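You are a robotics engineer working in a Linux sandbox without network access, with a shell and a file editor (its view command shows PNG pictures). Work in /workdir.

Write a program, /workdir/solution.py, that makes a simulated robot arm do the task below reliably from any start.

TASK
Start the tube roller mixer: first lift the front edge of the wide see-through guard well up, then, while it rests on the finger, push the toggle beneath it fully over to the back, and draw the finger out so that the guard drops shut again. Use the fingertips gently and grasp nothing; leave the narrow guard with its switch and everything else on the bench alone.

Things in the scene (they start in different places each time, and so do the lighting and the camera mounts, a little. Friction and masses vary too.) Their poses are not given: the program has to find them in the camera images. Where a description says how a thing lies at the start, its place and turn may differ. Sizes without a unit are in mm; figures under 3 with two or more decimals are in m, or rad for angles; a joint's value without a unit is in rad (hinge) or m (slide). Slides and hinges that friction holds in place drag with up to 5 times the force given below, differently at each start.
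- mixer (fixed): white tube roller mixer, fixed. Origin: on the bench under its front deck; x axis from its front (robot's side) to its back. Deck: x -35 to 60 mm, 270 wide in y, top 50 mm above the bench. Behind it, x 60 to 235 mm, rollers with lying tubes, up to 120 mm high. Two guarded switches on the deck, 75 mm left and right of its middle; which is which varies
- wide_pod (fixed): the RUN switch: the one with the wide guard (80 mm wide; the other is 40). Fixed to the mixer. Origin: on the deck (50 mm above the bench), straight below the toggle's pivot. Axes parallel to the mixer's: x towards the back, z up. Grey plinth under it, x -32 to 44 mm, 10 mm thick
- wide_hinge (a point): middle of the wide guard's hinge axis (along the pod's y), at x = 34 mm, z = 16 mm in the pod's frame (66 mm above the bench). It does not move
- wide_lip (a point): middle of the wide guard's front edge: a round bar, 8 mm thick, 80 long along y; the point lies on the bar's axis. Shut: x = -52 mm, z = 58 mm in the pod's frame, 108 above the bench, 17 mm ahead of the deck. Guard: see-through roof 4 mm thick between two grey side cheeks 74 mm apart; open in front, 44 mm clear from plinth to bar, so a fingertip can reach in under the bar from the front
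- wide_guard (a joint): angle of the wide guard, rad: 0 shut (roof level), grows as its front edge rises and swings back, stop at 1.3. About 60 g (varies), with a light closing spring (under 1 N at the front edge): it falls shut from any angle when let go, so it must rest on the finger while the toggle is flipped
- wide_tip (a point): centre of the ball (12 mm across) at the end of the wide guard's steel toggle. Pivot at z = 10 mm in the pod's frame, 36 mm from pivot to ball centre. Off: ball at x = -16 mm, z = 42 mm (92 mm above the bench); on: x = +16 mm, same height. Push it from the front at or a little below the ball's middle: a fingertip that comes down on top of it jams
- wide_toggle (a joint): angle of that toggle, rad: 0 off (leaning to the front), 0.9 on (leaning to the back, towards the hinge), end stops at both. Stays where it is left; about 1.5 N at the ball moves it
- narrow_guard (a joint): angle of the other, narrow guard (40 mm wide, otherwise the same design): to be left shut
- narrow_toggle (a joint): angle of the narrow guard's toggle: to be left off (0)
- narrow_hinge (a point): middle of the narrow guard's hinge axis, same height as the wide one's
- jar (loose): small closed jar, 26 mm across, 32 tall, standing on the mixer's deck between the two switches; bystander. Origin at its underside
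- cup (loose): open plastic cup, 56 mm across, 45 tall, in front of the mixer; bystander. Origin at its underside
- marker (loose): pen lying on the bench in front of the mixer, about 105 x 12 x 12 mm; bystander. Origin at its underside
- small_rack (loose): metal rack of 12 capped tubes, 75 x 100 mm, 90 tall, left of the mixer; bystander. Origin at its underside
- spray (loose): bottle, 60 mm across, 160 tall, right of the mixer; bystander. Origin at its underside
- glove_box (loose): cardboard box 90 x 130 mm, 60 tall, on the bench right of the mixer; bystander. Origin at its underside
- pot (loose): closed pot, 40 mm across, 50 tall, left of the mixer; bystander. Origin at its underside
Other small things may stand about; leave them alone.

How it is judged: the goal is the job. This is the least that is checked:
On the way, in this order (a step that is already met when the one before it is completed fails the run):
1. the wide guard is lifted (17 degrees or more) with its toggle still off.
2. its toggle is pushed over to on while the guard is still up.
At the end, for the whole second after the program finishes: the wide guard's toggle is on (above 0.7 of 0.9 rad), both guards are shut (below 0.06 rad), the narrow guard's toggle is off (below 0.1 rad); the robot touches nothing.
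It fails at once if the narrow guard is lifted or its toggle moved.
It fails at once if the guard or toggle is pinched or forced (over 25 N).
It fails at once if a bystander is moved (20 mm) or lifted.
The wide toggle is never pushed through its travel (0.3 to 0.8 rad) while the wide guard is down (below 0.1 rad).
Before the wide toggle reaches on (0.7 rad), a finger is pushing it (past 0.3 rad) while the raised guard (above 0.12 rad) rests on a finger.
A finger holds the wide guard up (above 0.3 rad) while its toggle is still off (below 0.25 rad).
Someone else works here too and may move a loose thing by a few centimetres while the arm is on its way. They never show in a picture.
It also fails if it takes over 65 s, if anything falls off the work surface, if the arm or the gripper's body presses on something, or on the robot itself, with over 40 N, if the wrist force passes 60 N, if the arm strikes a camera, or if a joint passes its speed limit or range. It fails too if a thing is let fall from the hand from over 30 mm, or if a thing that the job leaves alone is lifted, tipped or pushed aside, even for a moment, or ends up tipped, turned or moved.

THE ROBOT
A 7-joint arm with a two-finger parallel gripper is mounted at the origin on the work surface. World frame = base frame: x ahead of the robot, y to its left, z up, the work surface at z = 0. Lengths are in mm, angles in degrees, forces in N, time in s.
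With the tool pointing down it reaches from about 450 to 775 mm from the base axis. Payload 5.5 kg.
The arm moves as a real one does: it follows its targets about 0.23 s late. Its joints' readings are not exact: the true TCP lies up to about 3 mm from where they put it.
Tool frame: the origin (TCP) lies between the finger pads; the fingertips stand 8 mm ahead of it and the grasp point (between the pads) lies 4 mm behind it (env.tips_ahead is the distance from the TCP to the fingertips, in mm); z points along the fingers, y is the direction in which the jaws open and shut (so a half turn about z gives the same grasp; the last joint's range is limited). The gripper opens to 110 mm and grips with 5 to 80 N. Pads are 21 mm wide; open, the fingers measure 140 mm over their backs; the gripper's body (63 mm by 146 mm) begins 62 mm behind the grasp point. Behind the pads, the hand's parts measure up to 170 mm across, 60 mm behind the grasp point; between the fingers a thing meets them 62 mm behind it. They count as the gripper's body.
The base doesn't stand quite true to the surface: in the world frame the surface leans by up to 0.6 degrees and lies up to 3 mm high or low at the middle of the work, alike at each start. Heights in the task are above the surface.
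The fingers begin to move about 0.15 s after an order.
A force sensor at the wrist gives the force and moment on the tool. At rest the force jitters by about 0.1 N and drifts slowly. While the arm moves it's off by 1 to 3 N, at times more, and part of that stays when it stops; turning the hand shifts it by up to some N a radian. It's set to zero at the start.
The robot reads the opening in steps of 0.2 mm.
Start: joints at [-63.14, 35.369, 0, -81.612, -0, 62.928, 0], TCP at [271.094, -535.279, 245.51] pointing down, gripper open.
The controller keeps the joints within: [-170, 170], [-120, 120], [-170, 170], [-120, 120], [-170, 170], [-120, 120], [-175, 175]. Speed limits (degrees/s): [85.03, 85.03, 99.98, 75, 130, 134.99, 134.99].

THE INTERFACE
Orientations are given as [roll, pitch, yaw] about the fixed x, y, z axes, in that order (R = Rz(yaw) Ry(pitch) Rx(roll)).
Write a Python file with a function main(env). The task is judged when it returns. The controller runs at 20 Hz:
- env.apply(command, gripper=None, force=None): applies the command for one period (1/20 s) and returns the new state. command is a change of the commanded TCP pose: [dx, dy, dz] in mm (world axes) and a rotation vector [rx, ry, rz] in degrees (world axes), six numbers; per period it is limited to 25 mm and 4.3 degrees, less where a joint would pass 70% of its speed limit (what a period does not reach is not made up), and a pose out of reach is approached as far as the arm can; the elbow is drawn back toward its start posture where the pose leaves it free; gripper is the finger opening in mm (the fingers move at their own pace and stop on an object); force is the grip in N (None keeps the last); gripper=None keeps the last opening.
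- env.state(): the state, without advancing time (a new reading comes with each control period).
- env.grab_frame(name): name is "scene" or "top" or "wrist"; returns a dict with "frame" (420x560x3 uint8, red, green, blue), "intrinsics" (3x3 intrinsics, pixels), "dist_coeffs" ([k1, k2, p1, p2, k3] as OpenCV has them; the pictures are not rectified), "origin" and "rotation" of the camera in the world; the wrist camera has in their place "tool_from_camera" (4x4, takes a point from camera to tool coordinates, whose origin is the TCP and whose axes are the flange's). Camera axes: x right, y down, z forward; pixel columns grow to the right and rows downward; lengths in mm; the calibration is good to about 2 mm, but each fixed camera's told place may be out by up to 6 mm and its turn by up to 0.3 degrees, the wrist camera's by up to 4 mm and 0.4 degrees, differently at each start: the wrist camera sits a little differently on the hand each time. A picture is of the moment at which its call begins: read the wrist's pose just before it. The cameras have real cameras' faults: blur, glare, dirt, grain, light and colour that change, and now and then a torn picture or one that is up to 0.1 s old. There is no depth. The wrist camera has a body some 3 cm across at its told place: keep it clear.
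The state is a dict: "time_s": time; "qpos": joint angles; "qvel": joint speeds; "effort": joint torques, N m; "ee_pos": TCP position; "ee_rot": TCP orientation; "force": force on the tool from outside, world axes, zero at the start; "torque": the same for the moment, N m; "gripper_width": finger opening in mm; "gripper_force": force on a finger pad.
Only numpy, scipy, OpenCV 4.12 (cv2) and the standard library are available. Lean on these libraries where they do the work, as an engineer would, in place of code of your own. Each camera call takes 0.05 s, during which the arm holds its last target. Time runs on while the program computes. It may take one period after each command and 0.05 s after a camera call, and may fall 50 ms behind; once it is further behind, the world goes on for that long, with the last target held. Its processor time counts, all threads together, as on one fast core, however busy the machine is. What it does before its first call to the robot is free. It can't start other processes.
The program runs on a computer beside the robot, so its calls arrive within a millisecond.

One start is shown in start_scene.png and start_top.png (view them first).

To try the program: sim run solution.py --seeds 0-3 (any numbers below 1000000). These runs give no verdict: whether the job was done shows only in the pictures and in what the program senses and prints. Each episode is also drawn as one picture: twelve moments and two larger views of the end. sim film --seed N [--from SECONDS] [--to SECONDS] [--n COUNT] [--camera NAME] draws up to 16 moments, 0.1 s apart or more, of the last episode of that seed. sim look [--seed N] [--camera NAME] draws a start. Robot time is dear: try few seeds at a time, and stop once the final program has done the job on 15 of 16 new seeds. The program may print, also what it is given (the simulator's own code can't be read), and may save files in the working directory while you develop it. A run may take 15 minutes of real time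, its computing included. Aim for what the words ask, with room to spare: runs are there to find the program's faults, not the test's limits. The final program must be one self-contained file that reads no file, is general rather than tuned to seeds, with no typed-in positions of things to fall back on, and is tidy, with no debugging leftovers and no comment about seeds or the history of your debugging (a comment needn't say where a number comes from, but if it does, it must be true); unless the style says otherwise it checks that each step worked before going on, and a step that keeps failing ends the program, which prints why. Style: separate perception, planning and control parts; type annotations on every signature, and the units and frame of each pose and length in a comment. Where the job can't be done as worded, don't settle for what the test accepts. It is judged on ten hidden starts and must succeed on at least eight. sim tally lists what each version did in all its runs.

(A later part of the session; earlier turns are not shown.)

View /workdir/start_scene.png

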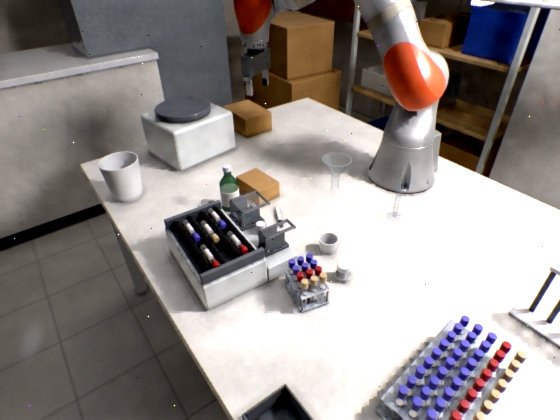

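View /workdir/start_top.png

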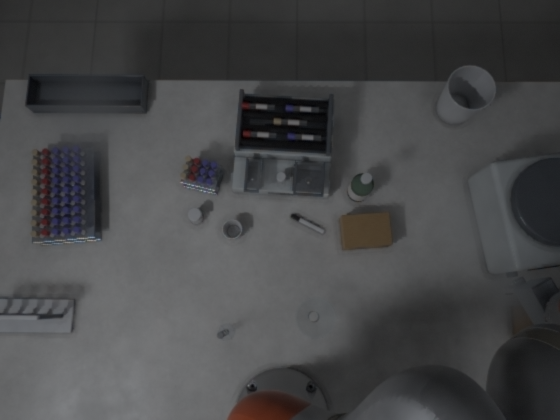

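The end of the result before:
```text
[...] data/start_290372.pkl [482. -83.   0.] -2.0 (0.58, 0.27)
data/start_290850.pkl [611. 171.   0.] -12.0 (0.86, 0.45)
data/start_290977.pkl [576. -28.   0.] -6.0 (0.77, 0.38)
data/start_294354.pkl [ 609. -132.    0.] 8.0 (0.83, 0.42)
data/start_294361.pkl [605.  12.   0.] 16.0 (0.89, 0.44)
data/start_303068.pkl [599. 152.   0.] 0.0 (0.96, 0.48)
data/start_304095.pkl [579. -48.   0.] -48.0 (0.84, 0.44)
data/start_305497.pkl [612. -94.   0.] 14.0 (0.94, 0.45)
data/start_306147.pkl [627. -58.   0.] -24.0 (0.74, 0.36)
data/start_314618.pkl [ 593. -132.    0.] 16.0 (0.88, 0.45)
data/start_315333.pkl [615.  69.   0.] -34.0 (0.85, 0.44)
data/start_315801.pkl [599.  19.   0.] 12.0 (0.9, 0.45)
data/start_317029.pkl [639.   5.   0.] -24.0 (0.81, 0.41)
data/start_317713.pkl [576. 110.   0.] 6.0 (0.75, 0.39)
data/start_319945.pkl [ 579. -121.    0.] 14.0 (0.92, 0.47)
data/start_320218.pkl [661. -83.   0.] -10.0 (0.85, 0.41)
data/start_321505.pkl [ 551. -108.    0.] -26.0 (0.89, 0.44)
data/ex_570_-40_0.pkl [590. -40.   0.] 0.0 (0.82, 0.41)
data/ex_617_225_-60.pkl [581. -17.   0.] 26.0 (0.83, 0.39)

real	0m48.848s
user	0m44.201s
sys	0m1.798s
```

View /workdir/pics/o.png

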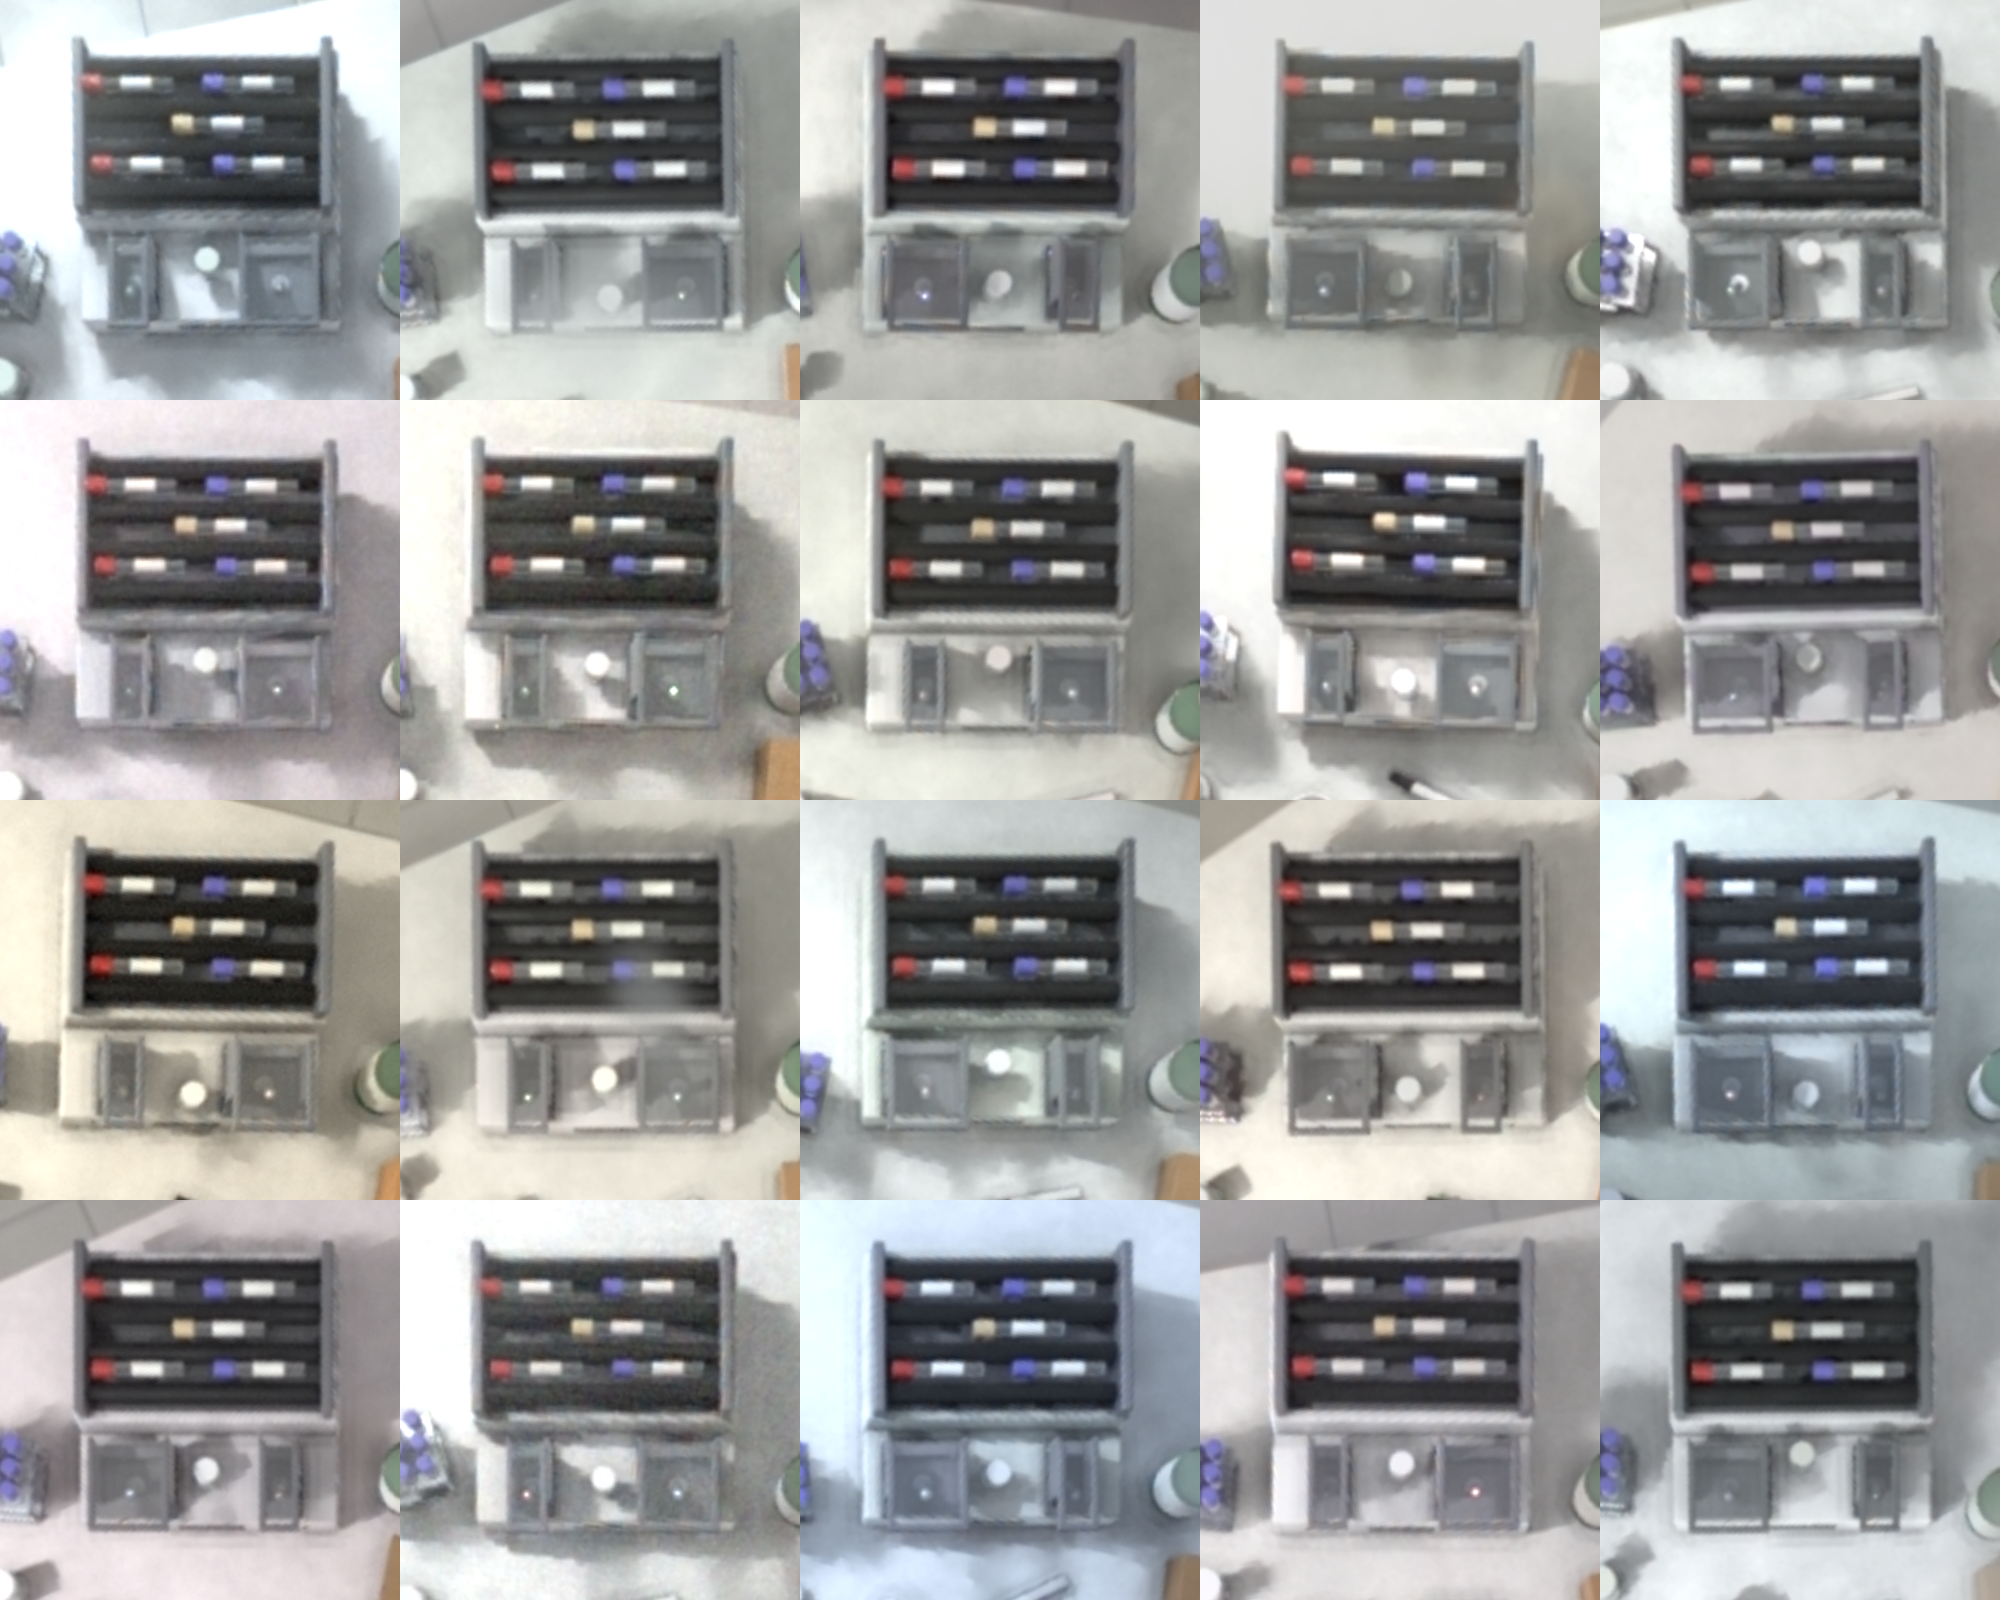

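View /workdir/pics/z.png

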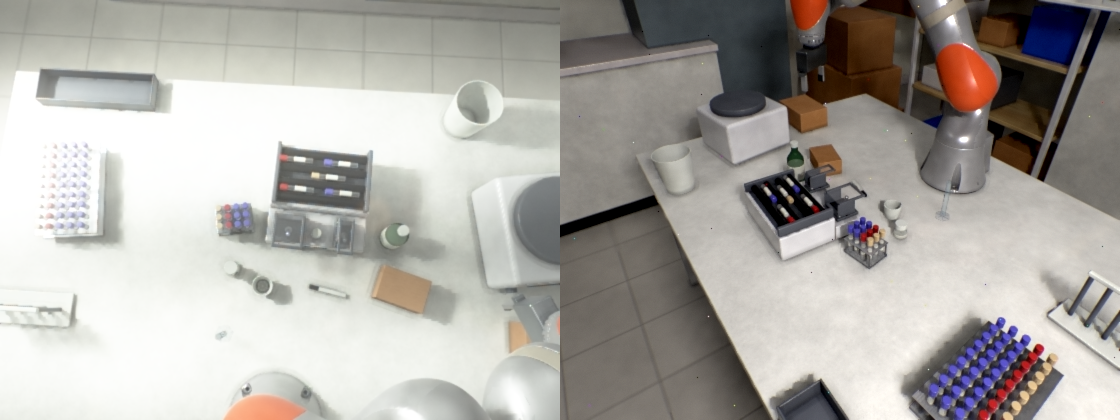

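```bash
cd /workdir; python3 - <<'E'
import subprocess,pickle,cv2,numpy as np,glob,os
fs=sorted(glob.glob('data/start_[23]*'),key=os.path.getmtime); print(fs)
ref=cv2.cvtColor(pickle.load(open('data/start_290372.pkl','rb'))['top']['frame'],cv2.COLOR_RGB2GRAY)
k=10+fs.index('data/start_290372.pkl')
for s in range(max(10,k-2),min(28,k+3)):
    p=subprocess.run(f'sim look --seed {s} --camera top',shell=True,capture_output=True,text=True).stdout.split()[-1]
    print(s,np.corrcoef(cv2.imread(p,0).ravel(),ref.ravel())[0,1])
E
cat > dev/explore_main.py <<'E'
import pickle,time
def main(env):
    np.set_printoptions(precision=2,suppress=True)
    d={n:env.grab_frame(n) for n in ['top']}
    o,yaw,m=coarse(d['top']); print(o,yaw,m); d['coarse']=(o,yaw)
    a=Arm(env); d['views']=[]
    a.move(a.p+[0,0,55],a.R.as_matrix(),v=120)
    a.move(np.array([480,-280,300.]),toolR(-30,0),v=200)
    for (x,y,z,t,r,g) in [(-45,0,215,0,0,110),(-45,0,215,0,0,0),(-65,75,150,-3,0,0),(-65,-75,150,-3,0,0),(-45,0,170,-10,0,0)]:
        p=o+rz(yaw)@[x,y,z]; a.move(p,toolR(yaw,t,r),v=130,gripper=g,force=10); st=a.wait(30 if g==0 and z==215 else 12)
        st=env.state(); d['views'].append((st,[env.grab_frame('wrist') for i in range(3)]))
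        print(st['time_s'],st['ee_pos']-p,st['qpos'],st['force'],st['gripper_width'])
    d['log']=a.log
    pickle.dump(d,open(f'/workdir/data/e2_{int(o[0])}_{int(o[1])}_{int(yaw)}.pkl','wb'))
E
(cat dev/lib0.py dev/lib1.py dev/explore_main.py) > dev/explore.py
```

```text
['data/start_290372.pkl', 'data/start_320218.pkl', 'data/start_303068.pkl', 'data/start_317713.pkl', 'data/start_290850.pkl', 'data/start_314618.pkl', 'data/start_294354.pkl', 'data/start_321505.pkl', 'data/start_315801.pkl', 'data/start_317029.pkl', 'data/start_304095.pkl', 'data/start_315333.pkl', 'data/start_306147.pkl', 'data/start_305497.pkl', 'data/start_288047.pkl', 'data/start_290977.pkl', 'data/start_294361.pkl', 'data/start_319945.pkl']
10 0.44799547407254764
11 0.9999340061937251
12 0.16110239710248572
```

```bash
cd /workdir; sim run dev/explore.py --seeds 10-12; python3 -c "
import pickle,cv2,glob,numpy as np
rows=[]
for f in sorted(glob.glob('data/e2*')):
  d=pickle.load(open(f,'rb'))
  I=[v[1][0]['frame'][...,::-1] for v in d['views']]
  rows.append(np.hstack([I[0],I[2],I[3],I[4]]))
cv2.imwrite(f'pics/va.png',np.vstack(rows))
"
```

View /workdir/pics/va.png

```text
seed 10: ran (17.88 s, 0.18 s of it while the program computed)
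  peaks (forces smoothed over 0.04 s; joint_speed as a share of its limit): {'wrist_N': 0.62, 'joint_speed': 0.21}
  printed:
    [661.23 -83.47   0.  ] -10.0 (0.85, 0.41)
    7.7833 [-0.03 -0.05  0.02] [-10.18  40.12   5.06 -78.51  -3.71  61.53   5.46] [-0.14 -0.38  0.13] 109.984
    9.6333 [ 0.   -0.03  0.03] [ -8.65  40.05   2.63 -78.51  -1.93  61.48   4.29] [ 0.01 -0.35  0.16] 0.448
    11.7833 [-0.01 -0.09  0.07] [ -1.12  45.17   1.65 -80.1   -0.77  57.69  10.5 ] [ 0.13 -0.4   0.13] 0.448
    14.5333 [-0.    0.02  0.01] [-14.01  44.28   0.1  -81.79  -0.34  56.91  -3.74] [-0.05 -0.17  0.  ] 0.448
    16.4333 [-0.03 -0.07 -0.01] [ -7.51  49.33   0.53 -69.42   0.1   71.23   2.83] [ 0.05 -0.49  0.02] 0.448
seed 11: ran (17.5 s, 0.25 s of it while the program computed)
  peaks (forces smoothed over 0.04 s; joint_speed as a share of its limit): {'wrist_N': 0.62, 'joint_speed': 0.18}
  printed:
    [482.09 -82.87   0.  ] -2.0 (0.58, 0.27)
    7.4 [ 0.01 -0.03  0.02] [ -18.24   20.28    9.19 -111.23   -4.22   48.81   -4.82] [0.21 0.21 0.14] 109.984
    9.25 [-0.01 -0.03  0.  ] [ -16.31   20.19    6.88 -111.23   -3.15   48.76   -5.76] [ 0.28 -0.    0.15] 0.448
    11.4 [ 0.01 -0.03  0.05] [  -5.99   26.14    6.22 -115.3    -3.97   41.76    4.7 ] [ 0.42 -0.18  0.21] 0.448
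    14.15 [0.03 0.04 0.04] [ -21.4    28.13    1.73 -111.62   -2.54   43.14  -15.95] [ 0.34  0.14 -0.01] 0.448
    16.05 [-0.03 -0.06  0.  ] [ -11.16   29.88    1.84 -105.14   -2.7    54.94   -5.74] [0.49 0.05 0.16] 0.448
seed 12: ran (20.17 s, 0.22 s of it while the program computed)
  peaks (forces smoothed over 0.04 s; joint_speed as a share of its limit): {'wrist_N': 0.63, 'joint_speed': 0.24}
  printed:
    [599. 152.   0.] 0.0 (0.96, 0.48)
    10.0667 [ 0.01 -0.03  0.02] [ 11.64  34.56   5.32 -88.18  -3.58  57.42  17.95] [-0.14 -0.28  0.06] 109.984
    11.9167 [0.01 0.01 0.01] [ 13.36  34.49   2.85 -88.18  -1.92  57.37  16.74] [ 0.02 -0.32  0.17] 0.448
    14.0667 [ 0.06 -0.09  0.06] [ 21.    41.78   2.19 -86.57  -0.37  54.44  22.89] [ 0.01 -0.04  0.21] 0.448
    16.8167 [0.01 0.06 0.01] [  7.69  37.63   0.42 -94.34   0.21  51.     7.89] [-0.11 -0.08  0.41] 0.448
    18.7167 [ 0.   -0.05 -0.  ] [ 13.16  43.48   1.58 -80.5    1.52  65.72  13.65] [-0.08 -0.21  0.31] 0.448
seed 10 drawn, picture: /workdir/pics/film_25_10.png
seed 11 drawn, picture: /workdir/pics/film_25_11.png
seed 12 drawn, picture: /workdir/pics/film_25_12.png
3 run
```

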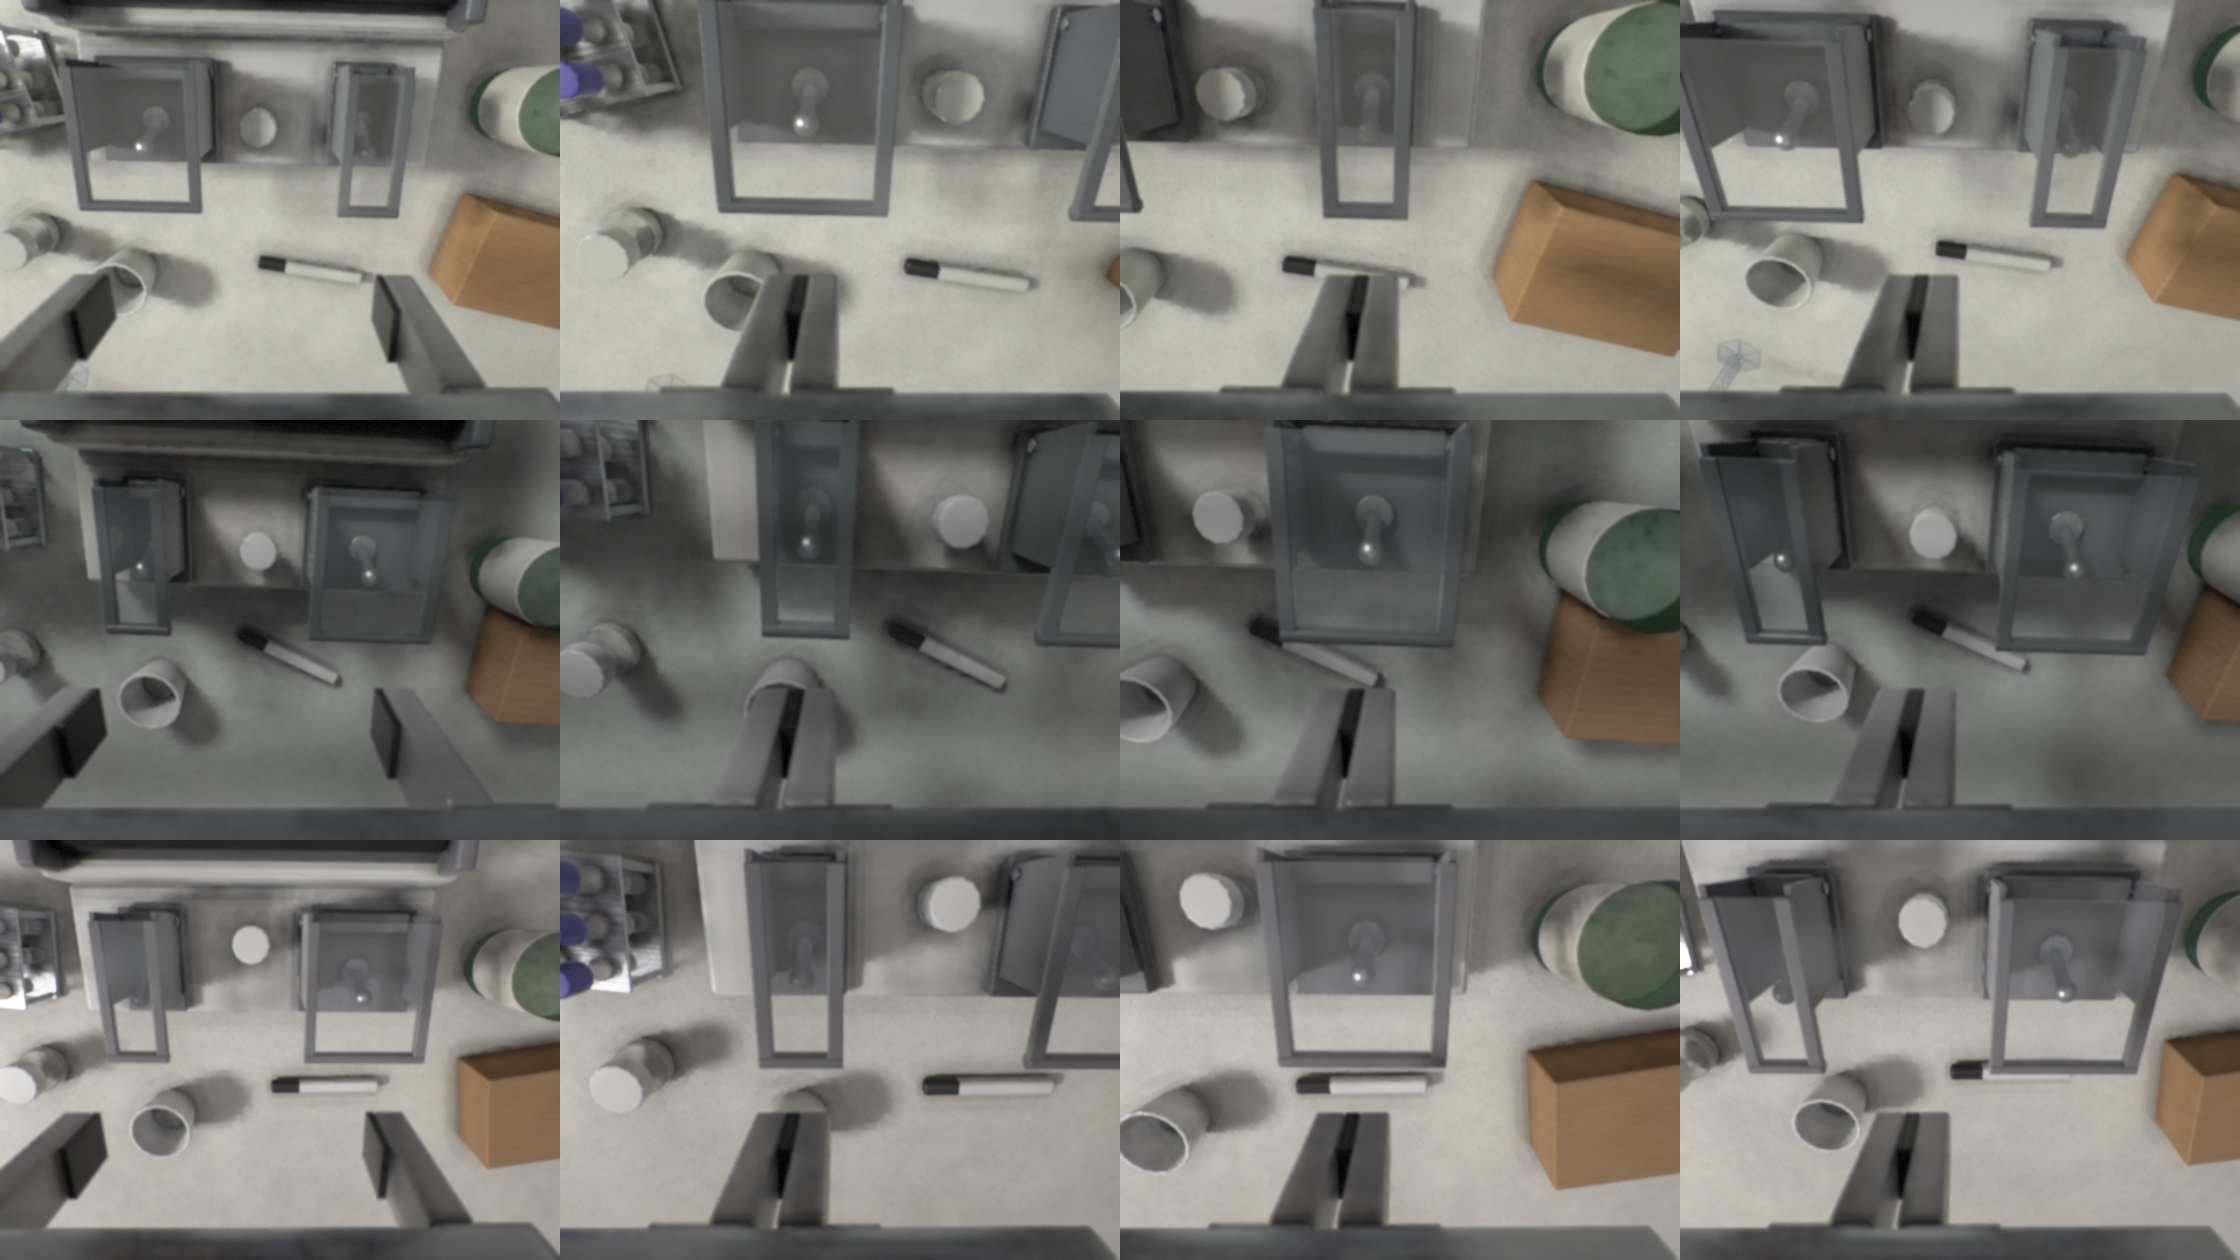

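```bash
cd /workdir; cat > dev/fit.py <<'E'
import pickle,glob,cv2,numpy as np,time
from scipy.spatial.transform import Rotation as Ro
from scipy.optimize import least_squares
from scipy.ndimage import gaussian_filter1d
np.set_printoptions(precision=2,suppress=True,linewidth=160)
def T(p,R): M=np.eye(4);M[:3,:3]=R.as_matrix();M[:3,3]=p;return M
def dT(v): return T(v[:3],Ro.from_rotvec(v[3:],degrees=True))
def ap(M,P): return P@M[:3,:3].T+M[:3,3]
class View:
    def __init__(s,st,fr):
        f=fr[0]; s.K=f['intrinsics']; s.TC=f['tool_from_camera']
        st_=np.stack([x['frame'].astype('f4') for x in fr]); st_*=st_.mean()/st_.mean((1,2,3),keepdims=True)
        s.raw=cv2.undistort(np.median(st_,0).astype('f4'),s.K,f['dist_coeffs'])
        s.I=np.log(s.raw+10)
        s.WT=T(st['ee_pos'],Ro.from_euler('xyz',st['ee_rot'],degrees=True)); s.w=st['gripper_width']
    def proj(s,P): return P[...,:2]/P[...,2:]*[s.K[0,0],s.K[1,1]]+s.K[:2,2]
def pieces(a,b,L,tag):
    a=np.array(a,float);b=np.array(b,float);n=max(1,round(np.linalg.norm(b-a)/L))
    return [(a+(b-a)*i/n,a+(b-a)*(i+1)/n,tag) for i in range(n)]
RZ=110.;RW=7.
def guard_edges(side,eye):
    E=[]
    for yc,h,nm in [(75*side,40,'W'),(-75*side,20,'N')]:
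        d=np.array([-52,0,108.])-eye; d[1]=0; L=np.linalg.norm(d); d/=L; n=np.array([-d[2],0,d[0]])
        for sg,m in [(-1,2),(1,9)]:
            c=np.array([-52,yc,108])+4*(sg*n*np.sqrt(1-16/L**2)-d*4/L)
            E+=pieces(c-[0,h-m,0],c+[0,h-m,0],12,nm+('barF' if sg<0 else 'barB'))
        for s in (-1,1):
            for y,out,k in [(yc+s*h,s,'out'),(yc+s*(h-RW),-s,'in')]:
                far=(y-eye[1])*out>-5
                E+=pieces([-46,y,RZ],[26,y,RZ],12,nm+k+('' if far else '_near'))
    return E
def finger_edges(w):
    E=[];g=w/2
    for s in (-1,1):
        E+=pieces([-10.5,s*(g+5),8],[-10.5,s*(g+14),8],9,'tip')
        far=(s*(g+15)+17.75)*s>-5
        E+=pieces([-10.5,s*(g+15),6],[-10.5,s*(g+15),-30],9,'fout'+('' if far else '_near'))
        E+=pieces([-10.5,s*(g+4),6],[-10.5,s*(g+4),-14],7,'pad')
        if w>20:
            E+=pieces([-8.5,s*g,8],[8.5,s*g,8],9,'padend')
            E+=pieces([10.5,s*g,6],[10.5,s*g,-14],10,'padfar')
    if w<20: E+=pieces([-10.5,-3,8],[-10.5,3,8],9,'padtip')
    return E
def measure(v,A,B,rng):
    a=v.proj(A);b=v.proj(B);t=b-a;t/=np.linalg.norm(t,axis=1,keepdims=True);n=t[:,::-1]*[-1,1]
    o=np.arange(-rng-3,rng+3.01,.5);f=np.linspace(0,1,12)
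    G=(a[:,None,None]+(b-a)[:,None,None]*f[None,:,None,None]+n[:,None,None]*o[None,None,:,None]).astype('f4')
    ok=((G>2)&(G<[557,417])).all((1,2,3))
    S=cv2.remap(v.I,G.reshape(-1,len(o),2),None,cv2.INTER_LINEAR).reshape(len(a),12,len(o),3).mean(1)
    D=np.linalg.norm(gaussian_filter1d(S,1.6,axis=1,order=1)*2,axis=2)
    pk=(D[:,1:-1]>D[:,:-2])&(D[:,1:-1]>=D[:,2:])&(abs(o[1:-1])<=rng)
    sc=pk*D[:,1:-1]*np.exp(-.5*(o[1:-1]/(.6*rng))**2)
    i=sc.argmax(1)+1;r=np.arange(len(a));l,c,h=D[r,i-1],D[r,i],D[r,i+1]
    off=o[i]+.25*(l-h)/np.minimum(l-2*c+h,-1e-9)
    ok&=(sc.max(1)>0)&(c>.012)
    return (a+b)/2+n*off[:,None],n,c,ok
def cam(v,x,M0):
    TC=v.TC@dT(x[6:]); CT=np.linalg.inv(TC)
    return CT@np.linalg.inv(v.WT)@M0@dT(x[:6]),CT
def search(v,build,CX,grid):
    g=cv2.GaussianBlur(v.I,(0,0),1.5);gx=cv2.Sobel(g,-1,1,0)/8;gy=cv2.Sobel(g,-1,0,1)/8
    A=np.array([e[0] for e in build]);B=np.array([e[1] for e in build])
    Ms=np.array([CX(q) for q in grid])
    a=v.proj(np.einsum('hij,nj->hni',Ms[:,:3,:3],A)+Ms[:,None,:3,3]);b=v.proj(np.einsum('hij,nj->hni',Ms[:,:3,:3],B)+Ms[:,None,:3,3])
    t=b-a;t/=np.linalg.norm(t,axis=2,keepdims=True);D=0
    for f in (.17,.5,.83):
        p=(a+f*(b-a)).astype('f4')
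        D=D+cv2.remap(gy,p,None,cv2.INTER_LINEAR)*t[...,:1]-cv2.remap(gx,p,None,cv2.INTER_LINEAR)*t[...,1:]
    D=np.linalg.norm(D/3,axis=2); s=(D/(D+.03)).mean(1)
    return grid[s.argmax()],s.max()
def mesh(*a): return np.stack(np.meshgrid(*a,indexing='ij'),-1).reshape(-1,len(a))
def fit(V,M0,side,x,rngs=(6,4,3,2.5),use=lambda t:'near' not in t):
    for rng in rngs:
        obs=[]
        for v in V:
            CM,CT=cam(v,x,M0); eye=np.linalg.inv(CM)[:3,3]
            for k,(E,C) in enumerate([(guard_edges(side,eye),CM),(finger_edges(v.w),CT)]):
                A=np.array([e[0] for e in E]);B=np.array([e[1] for e in E]);tag=np.array([e[2] for e in E])
                p,n,c,ok=measure(v,ap(C,A),ap(C,B),rng)
                w=np.minimum(1,c/.05)*np.array([use(t) for t in tag])
                obs.append((v,k,((A+B)/2)[ok],p[ok],n[ok],w[ok],tag[ok]))
        def raw(x): return [((v.proj(ap(cam(v,x,M0)[k],P))-p)*n).sum(1) for v,k,P,p,n,w,t in obs]
        def res(x):
            return np.concatenate([r*o[5]/.6 for r,o in zip(raw(x),obs)]+[x[:6]/[30,30,10,.3,.3,5],x[6:]/[3,3,3,.25,.25,.25]])
        x=least_squares(res,x,loss='cauchy',x_scale=1.,max_nfev=15).x
    return x,obs,raw(x)
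if __name__=='__main__':
  rows=[];ALL={}
  for f in sorted(glob.glob('data/e2*')):
    d=pickle.load(open(f,'rb')); V=[View(*v) for v in d['views']]
    o,yaw=d['coarse']; M0=T(o,Ro.from_euler('z',yaw,degrees=True)); x=np.zeros(12)
    r=np.arange(-6,6.1,1.)
    q,s=search(V[0],finger_edges(V[0].w),lambda q:np.linalg.inv(V[0].TC@dT(np.r_[q,0,0,0])),mesh(r,r,r)); x[6:9]=q
    best=[]
    for side in (1,-1):
        C=cam(V[1],x,M0)[0]; E=guard_edges(side,np.linalg.inv(C)[:3,3]); r=np.arange(-15,15.1,1.5)
        q,s=search(V[1],E,lambda q:C@dT(np.r_[q[:3],0,0,q[3]]),mesh(r,r,[-4,0,4],np.arange(-3,3.1,1)))
        best.append((s,side,q))
    print(f,x[6:9],best); s,side,q=max(best); x[[0,1,2,5]]=q
    x,obs,R=fit(V,M0,side,x); print(x)
    for (v,k,P,p,n,w,t),r in zip(obs,R):
        for tt,rr,PP in zip(t,r,P): ALL.setdefault((str(tt),int(np.sign(PP[1]-(0 if k else 75*np.sign(PP[1]))))if 'bar' not in tt else 0, (v.w>20) if k else None),[]).append(rr)
    row=[]
    for v in [V[0],V[2 if side>0 else 3]]:
        I=cv2.resize(np.clip(v.raw[...,::-1]*130/v.raw.mean(),0,255).astype('u1'),None,fx=2,fy=2,interpolation=cv2.INTER_CUBIC)
        CM,CT=cam(v,x,M0)
        for E,C in [(guard_edges(side,np.linalg.inv(CM)[:3,3]),CM),(finger_edges(v.w),CT)]:
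            for a,b,t in E:
                for P in (a,(a+b)/2,b): cv2.circle(I,tuple(int(z*16) for z in v.proj(ap(C,P))*2+.5),16,(0,0,255) if 'near' not in t else (0,255,255),-1,cv2.LINE_AA,4)
        row.append(I[:760])
    rows.append(np.hstack(row))
  for k in sorted(ALL,key=str): print(k,len(ALL[k]),np.percentile(ALL[k],[20,50,80]))
  cv2.imwrite('pics/z.png',np.vstack(rows))
E
time python3 dev/fit.py
```

View /workdir/pics/z.png

```text
data/e2_482_-82_-2.pkl [-1. -3. -3.] [(np.float64(0.6777254004327133), 1, array([15.,  0.,  4., -1.])), (np.float64(0.4279599286761491), -1, array([ 15. , -13.5,   4. ,  -1. ]))]
[20.18  2.02  3.77  0.21 -3.26 -0.8  -3.37 -3.18 -3.66  0.03  0.21 -0.7 ]
data/e2_599_152_0.pkl [0. 1. 1.] [(np.float64(0.4515865060351034), 1, array([  7.5, -15. ,   4. ,  -3. ])), (np.float64(0.5533399738860596), -1, array([ 7.5, -1.5,  4. , -2. ]))]
[ 8.74 -2.23  1.32  0.02 -0.29 -1.44 -2.85  0.86  2.54  0.19  0.78 -0.6 ]
data/e2_661_-83_-10.pkl [ 2. -2. -4.] [(np.float64(0.4416427719243038), 1, array([  7.5, -10.5,   0. ,   0. ])), (np.float64(0.6958170755345248), -1, array([9., 0., 4., 0.]))]
[10.66 -0.37  2.58 -0.09 -1.72  0.24 -0.14 -2.13 -3.73  0.03  0.56 -0.32]
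('NbarB', 0, None) 25 [0.02 0.3  0.49]
('NbarF', 0, None) 37 [-0.34 -0.16 -0.06]
('Nin', -1, None) 53 [-0.26  0.17  0.54]
('Nin', 1, None) 17 [-0.31  1.04  1.59]
('Nin_near', -1, None) 16 [-0.82 -0.32  0.84]
('Nin_near', 1, None) 54 [-1.67  1.18  1.44]
('Nout', -1, None) 36 [-0.45 -0.03  0.41]
('Nout', 1, None) 52 [-0.46 -0.11  0.23]
('Nout_near', -1, None) 36 [0.7  1.13 1.38]
('Nout_near', 1, None) 21 [-0.67  0.05  0.66]
('WbarB', 0, None) 61 [0.09 0.68 0.87]
('WbarF', 0, None) 77 [-0.41 -0.23  0.03]
('Win', -1, None) 18 [-0.03  0.17  0.49]
('Win', 1, None) 48 [-0.72  0.07  0.34]
('Win_near', -1, None) 54 [-1.54 -0.12  0.88]
('Win_near', 1, None) 33 [-1.    0.33  1.23]
('Wout', -1, None) 54 [-0.61 -0.13  0.46]
('Wout', 1, None) 31 [-1.02 -0.17  0.53]
('Wout_near', -1, None) 18 [-1.56 -0.97  0.99]
('Wout_near', 1, None) 48 [-1.24 -0.73  0.45]
('fout', -1, False) 43 [-2.51 -0.64 -0.01]
('fout', -1, True) 12 [-0.11 -0.01  0.32]
('fout', 1, False) 46 [-0.83 -0.18  0.5 ]
('fout', 1, True) 9 [-0.51 -0.11  0.16]
('pad', -1, False) 18 [-0.01  0.08  1.86]
('pad', 1, False) 36 [0.75 1.52 2.01]
('pad', 1, True) 6 [1.94 2.09 2.29]
('padend', -1, True) 6 [-0.79 -0.63 -0.54]
('padend', 1, True) 4 [-2.52 -1.61 -0.69]
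('padfar', -1, True) 6 [-0.21 -0.15  0.15]
('padfar', 1, True) 6 [-1.64 -1.29  0.4 ]
('padtip', 0, False) 12 [0.13 0.17 0.39]
('tip', -1, False) 11 [0.3  0.44 1.38]
('tip', -1, True) 3 [1.26 1.65 1.83]
('tip', 1, False) 12 [-0.28 -0.14  0.08]
('tip', 1, True) 2 [1.24 1.26 1.28]

real	0m30.854s
user	0m24.694s
sys	0m4.192s
```

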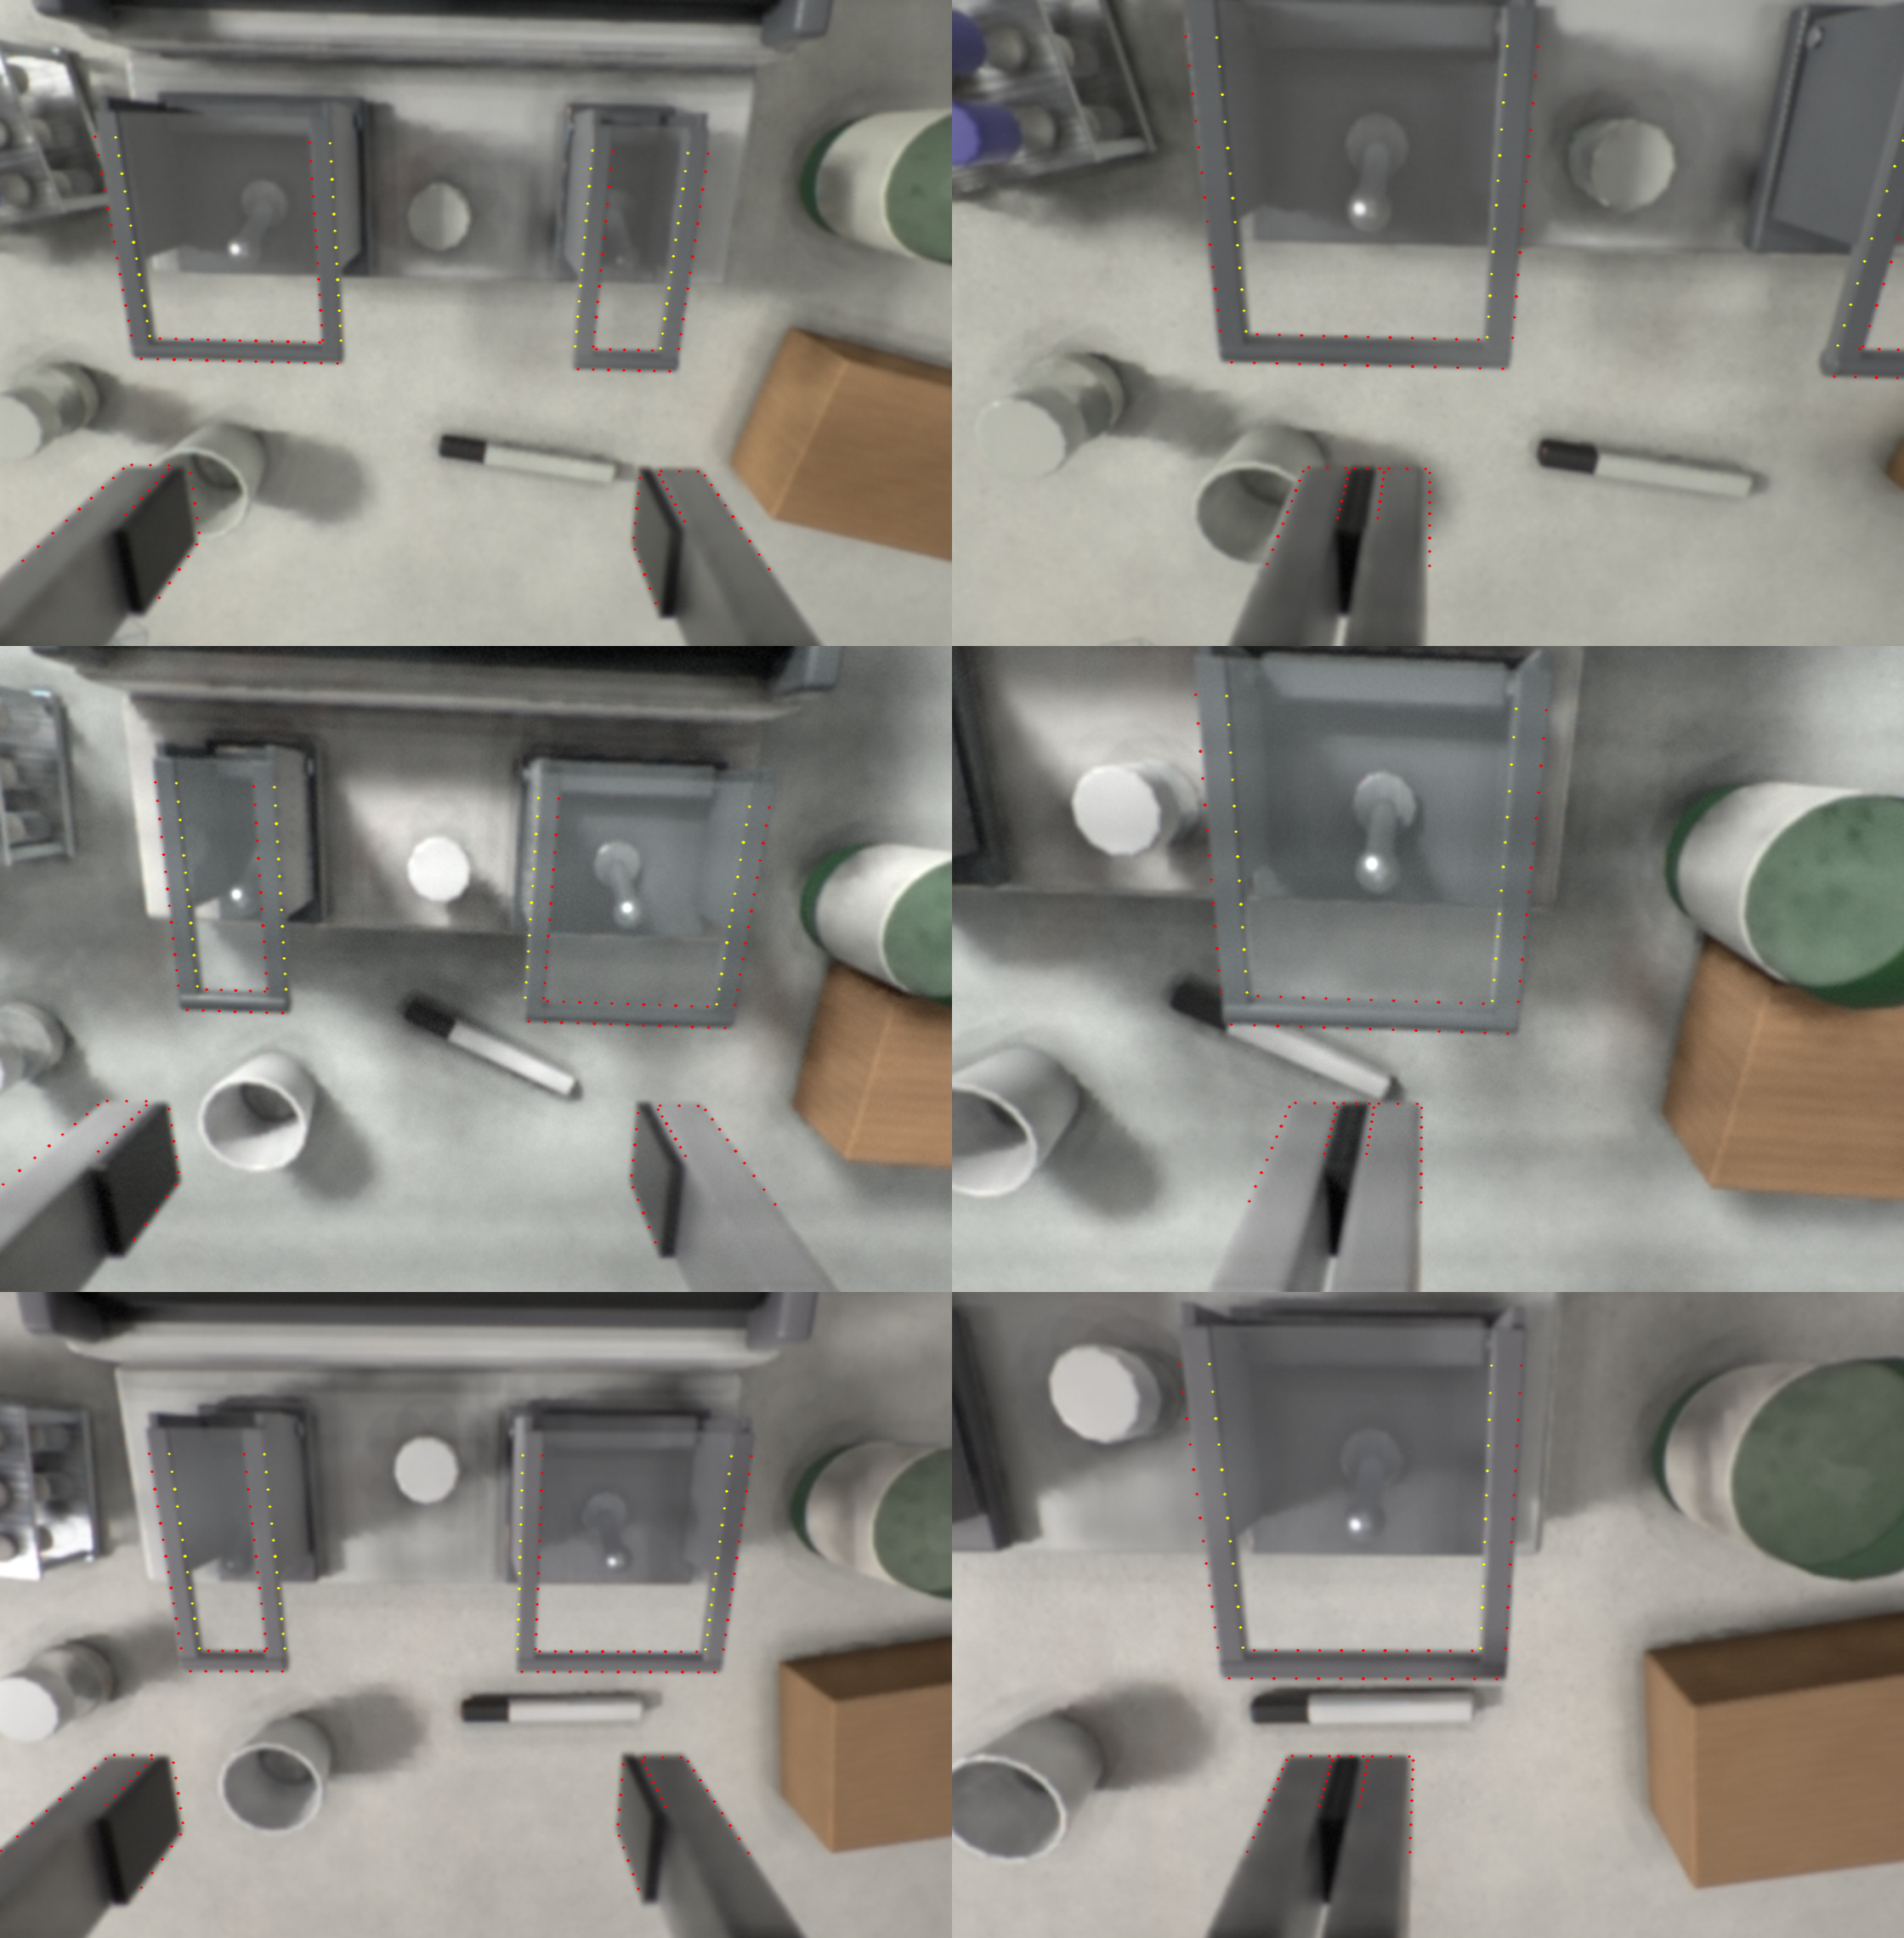

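```bash
cd /workdir; export OMP_NUM_THREADS=1 OPENBLAS_NUM_THREADS=1; python3 - <<'E'
s=open('dev/fit.py').read()
s=s.replace("s.I=np.log(s.raw+10)","s.I=s.raw/(cv2.blur(s.raw.mean(2),(25,25))[...,None]+10)")
s=s.replace("S=cv2.remap(v.I,","S=cv2.remap(v.raw,").replace("    D=np.linalg.norm(gaussian_filter1d","    S=S/(S.mean((1,2),keepdims=True)+10)\n    D=np.linalg.norm(gaussian_filter1d")
s=s.replace("(g+4)","(g+3)")
s=s.replace("np.concatenate([r*o[5]/.6 for r,o in zip(raw(x),obs)]","np.concatenate([np.sign(r)*np.sqrt(np.log1p((r/.7)**2))*o[5] for r,o in zip(raw(x),obs)]").replace("loss='cauchy',","")
s=s.replace("r=np.arange(-15,15.1,1.5)","r=np.arange(-15,15.1,2)").replace("M0=T(o,","M0=T(o+Ro.from_euler('z',yaw,degrees=True).apply([10,0,0]),")
open('dev/fit.py','w').write(s)
E
cat > dev/joint.py <<'E'
import sys; sys.path.insert(0,'dev')
from fit import *
D=[]
for f in sorted(glob.glob('data/e2*'))+['data/ex_570_-40_0.pkl']:
    d=pickle.load(open(f,'rb')); 
    if 'ex_' in f: V=[View(v[0],[v[1]]) for v in d['views']]; V=[V[0],V[5]]+V[1:5]; o,yaw=np.array([590,-40,0.]),0
    else: V=[View(*v) for v in d['views']]; o,yaw=d['coarse']
    M0=T(o+Ro.from_euler('z',yaw,degrees=True).apply([10,0,0]),Ro.from_euler('z',yaw,degrees=True)); x=np.zeros(12)
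    r=np.arange(-6,6.1,1.)
    q,s=search(V[0],finger_edges(V[0].w),lambda q:np.linalg.inv(V[0].TC@dT(np.r_[q,0,0,0])),mesh(r,r,r)); x[6:9]=q
    best=[]
    for side in (1,-1):
        C=cam(V[1],x,M0)[0]; E=guard_edges(side,np.linalg.inv(C)[:3,3]); r=np.arange(-15,15.1,2)
        q,s=search(V[1],E,lambda q:C@dT(np.r_[q[:3],0,0,q[3]]),mesh(r,r,[-4,0,4],np.arange(-3,3.1,1)))
        best.append((s,side,q))
    s,side,q=max(best); x[[0,1,2,5]]=q
    x,obs,R=fit(V,M0,side,x); print(f,x, [np.round(np.median(abs(r)),2) for r in R if len(r)])
    D.append((M0,x,obs))
names='railz hout hin railslope spacing barr fx fy_out pad tipz foc padx padin'.split()
def adj(P,t,k,m,w):
    P=P.copy(); has=lambda s:np.array([s in z for z in t],bool)
    if k==0:
        sg=np.sign(P[:,1]-75*np.sign(P[:,1])); rail=has('out')|has('in')
        P[rail,2]+=m[0]+m[3]*(P[rail,0]+52)/80; P[:,1]+=has('out')*sg*m[1]+has('in')*sg*m[2]+np.sign(P[:,1])*m[4]
        P[:,0]+=(has('barB')*1.-has('barF'))*m[5]
    else:
        sg=np.sign(P[:,1]); fin=has('fout')|(t=='tip')
        P[fin,0]-=m[6]; P[:,1]+=sg*(has('fout')*m[7]+(t=='pad')*m[8]+(has('padend')|has('padfar'))*m[12]); P[t=='tip',2]+=m[9]
        P[~fin,0]+=np.sign(P[~fin,0])*m[11]
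    return P
def res(z):
    m=z[:13];out=[m/[2,1,1,2,1,1,1,1,1,1,1,.5,.5]]
    for i,(M0,_,obs) in enumerate(D):
        x=z[13+12*i:25+12*i]
        for v,k,P,p,n,w,t in obs:
            if not len(P): continue
            Q=ap(cam(v,x,M0)[k],adj(P,t,k,m,v.w)); Q[:,:2]*=1+m[10]/100
            r=((v.proj(Q)-p)*n).sum(1); out.append(np.sign(r)*np.sqrt(np.log1p((r/.7)**2))*w)
        out+=[x[:6]/[30,30,10,.3,.3,5],x[6:]/[3,3,3,.25,.25,.25]]
    return np.concatenate(out)
z0=np.concatenate([np.zeros(13)]+[d[1] for d in D]); r=least_squares(res,z0,max_nfev=30)
sd=np.sqrt(np.diag(np.linalg.inv(r.jac.T@r.jac)))
print((res(z0)**2).sum(),2*r.cost)
for n,v,s in zip(names,r.x,sd): print(n,round(v,2),round(s,2))
print(r.x[13:].reshape(-1,12))
E
time python3 dev/joint.py
```

```text
data/e2_482_-82_-2.pkl [ 4.8   0.64  1.65  0.14 -0.57 -1.01 -2.44 -3.33 -2.5  -0.17  0.23 -0.32] [np.float64(0.63), np.float64(0.34), np.float64(0.55), np.float64(0.29), np.float64(0.5), np.float64(0.73), np.float64(0.64), np.float64(0.66), np.float64(0.57), np.float64(0.32)]
data/e2_599_152_0.pkl [-1.92 -2.36  1.25  0.1  -0.12 -1.49 -2.31  1.18  2.87  0.19  0.7  -0.56] [np.float64(0.46), np.float64(0.57), np.float64(0.5), np.float64(0.29), np.float64(0.31), np.float64(0.56), np.float64(0.5), np.float64(0.45), np.float64(0.65), np.float64(0.35)]
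data/e2_661_-83_-10.pkl [-1.4  -0.7   2.27 -0.03 -0.54  0.12  0.27 -1.95 -3.36  0.03  0.53 -0.2 ] [np.float64(0.65), np.float64(0.32), np.float64(0.62), np.float64(0.68), np.float64(0.46), np.float64(0.43), np.float64(0.45), np.float64(0.6), np.float64(0.6), np.float64(0.46)]
data/ex_570_-40_0.pkl [-0.43 -5.84  1.08  0.24 -0.32  1.87 -2.9   2.25 -1.28 -0.26  0.43 -0.39] [np.float64(0.63), np.float64(0.26), np.float64(0.54), np.float64(0.65), np.float64(0.82), np.float64(0.43), np.float64(1.16), np.float64(0.29), np.float64(0.63), np.float64(0.36), np.float64(0.72), np.float64(0.52)]
636.479595576372 542.6295011789945
railz 0.62 0.39
hout 0.01 0.05
hin 0.16 0.06
railslope 1.16 0.34
spacing 0.31 0.04
barr -0.05 0.03
fx -0.38 0.14
fy_out 0.09 0.05
pad -0.15 0.04
tipz 1.12 0.28
foc 0.0 0.23
padx 0.05 0.09
padin -0.16 0.09
[[ 3.46  0.85 -0.45  0.11 -0.31 -1.05 -2.07 -3.52 -1.88 -0.24  0.09 -0.32]
 [-3.27 -2.46 -0.45  0.03  0.32 -1.51 -2.4   1.22  2.9   0.22  0.71 -0.54]
 [-3.09 -0.8  -0.05 -0.01 -0.1   0.11  0.04 -2.04 -2.79 -0.    0.61 -0.23]
 [-1.58 -5.82 -0.54  0.33  0.05  1.92 -2.95  2.29 -0.93 -0.25  0.44 -0.43]]

real	1m7.948s
user	1m4.241s
sys	0m3.164s
```

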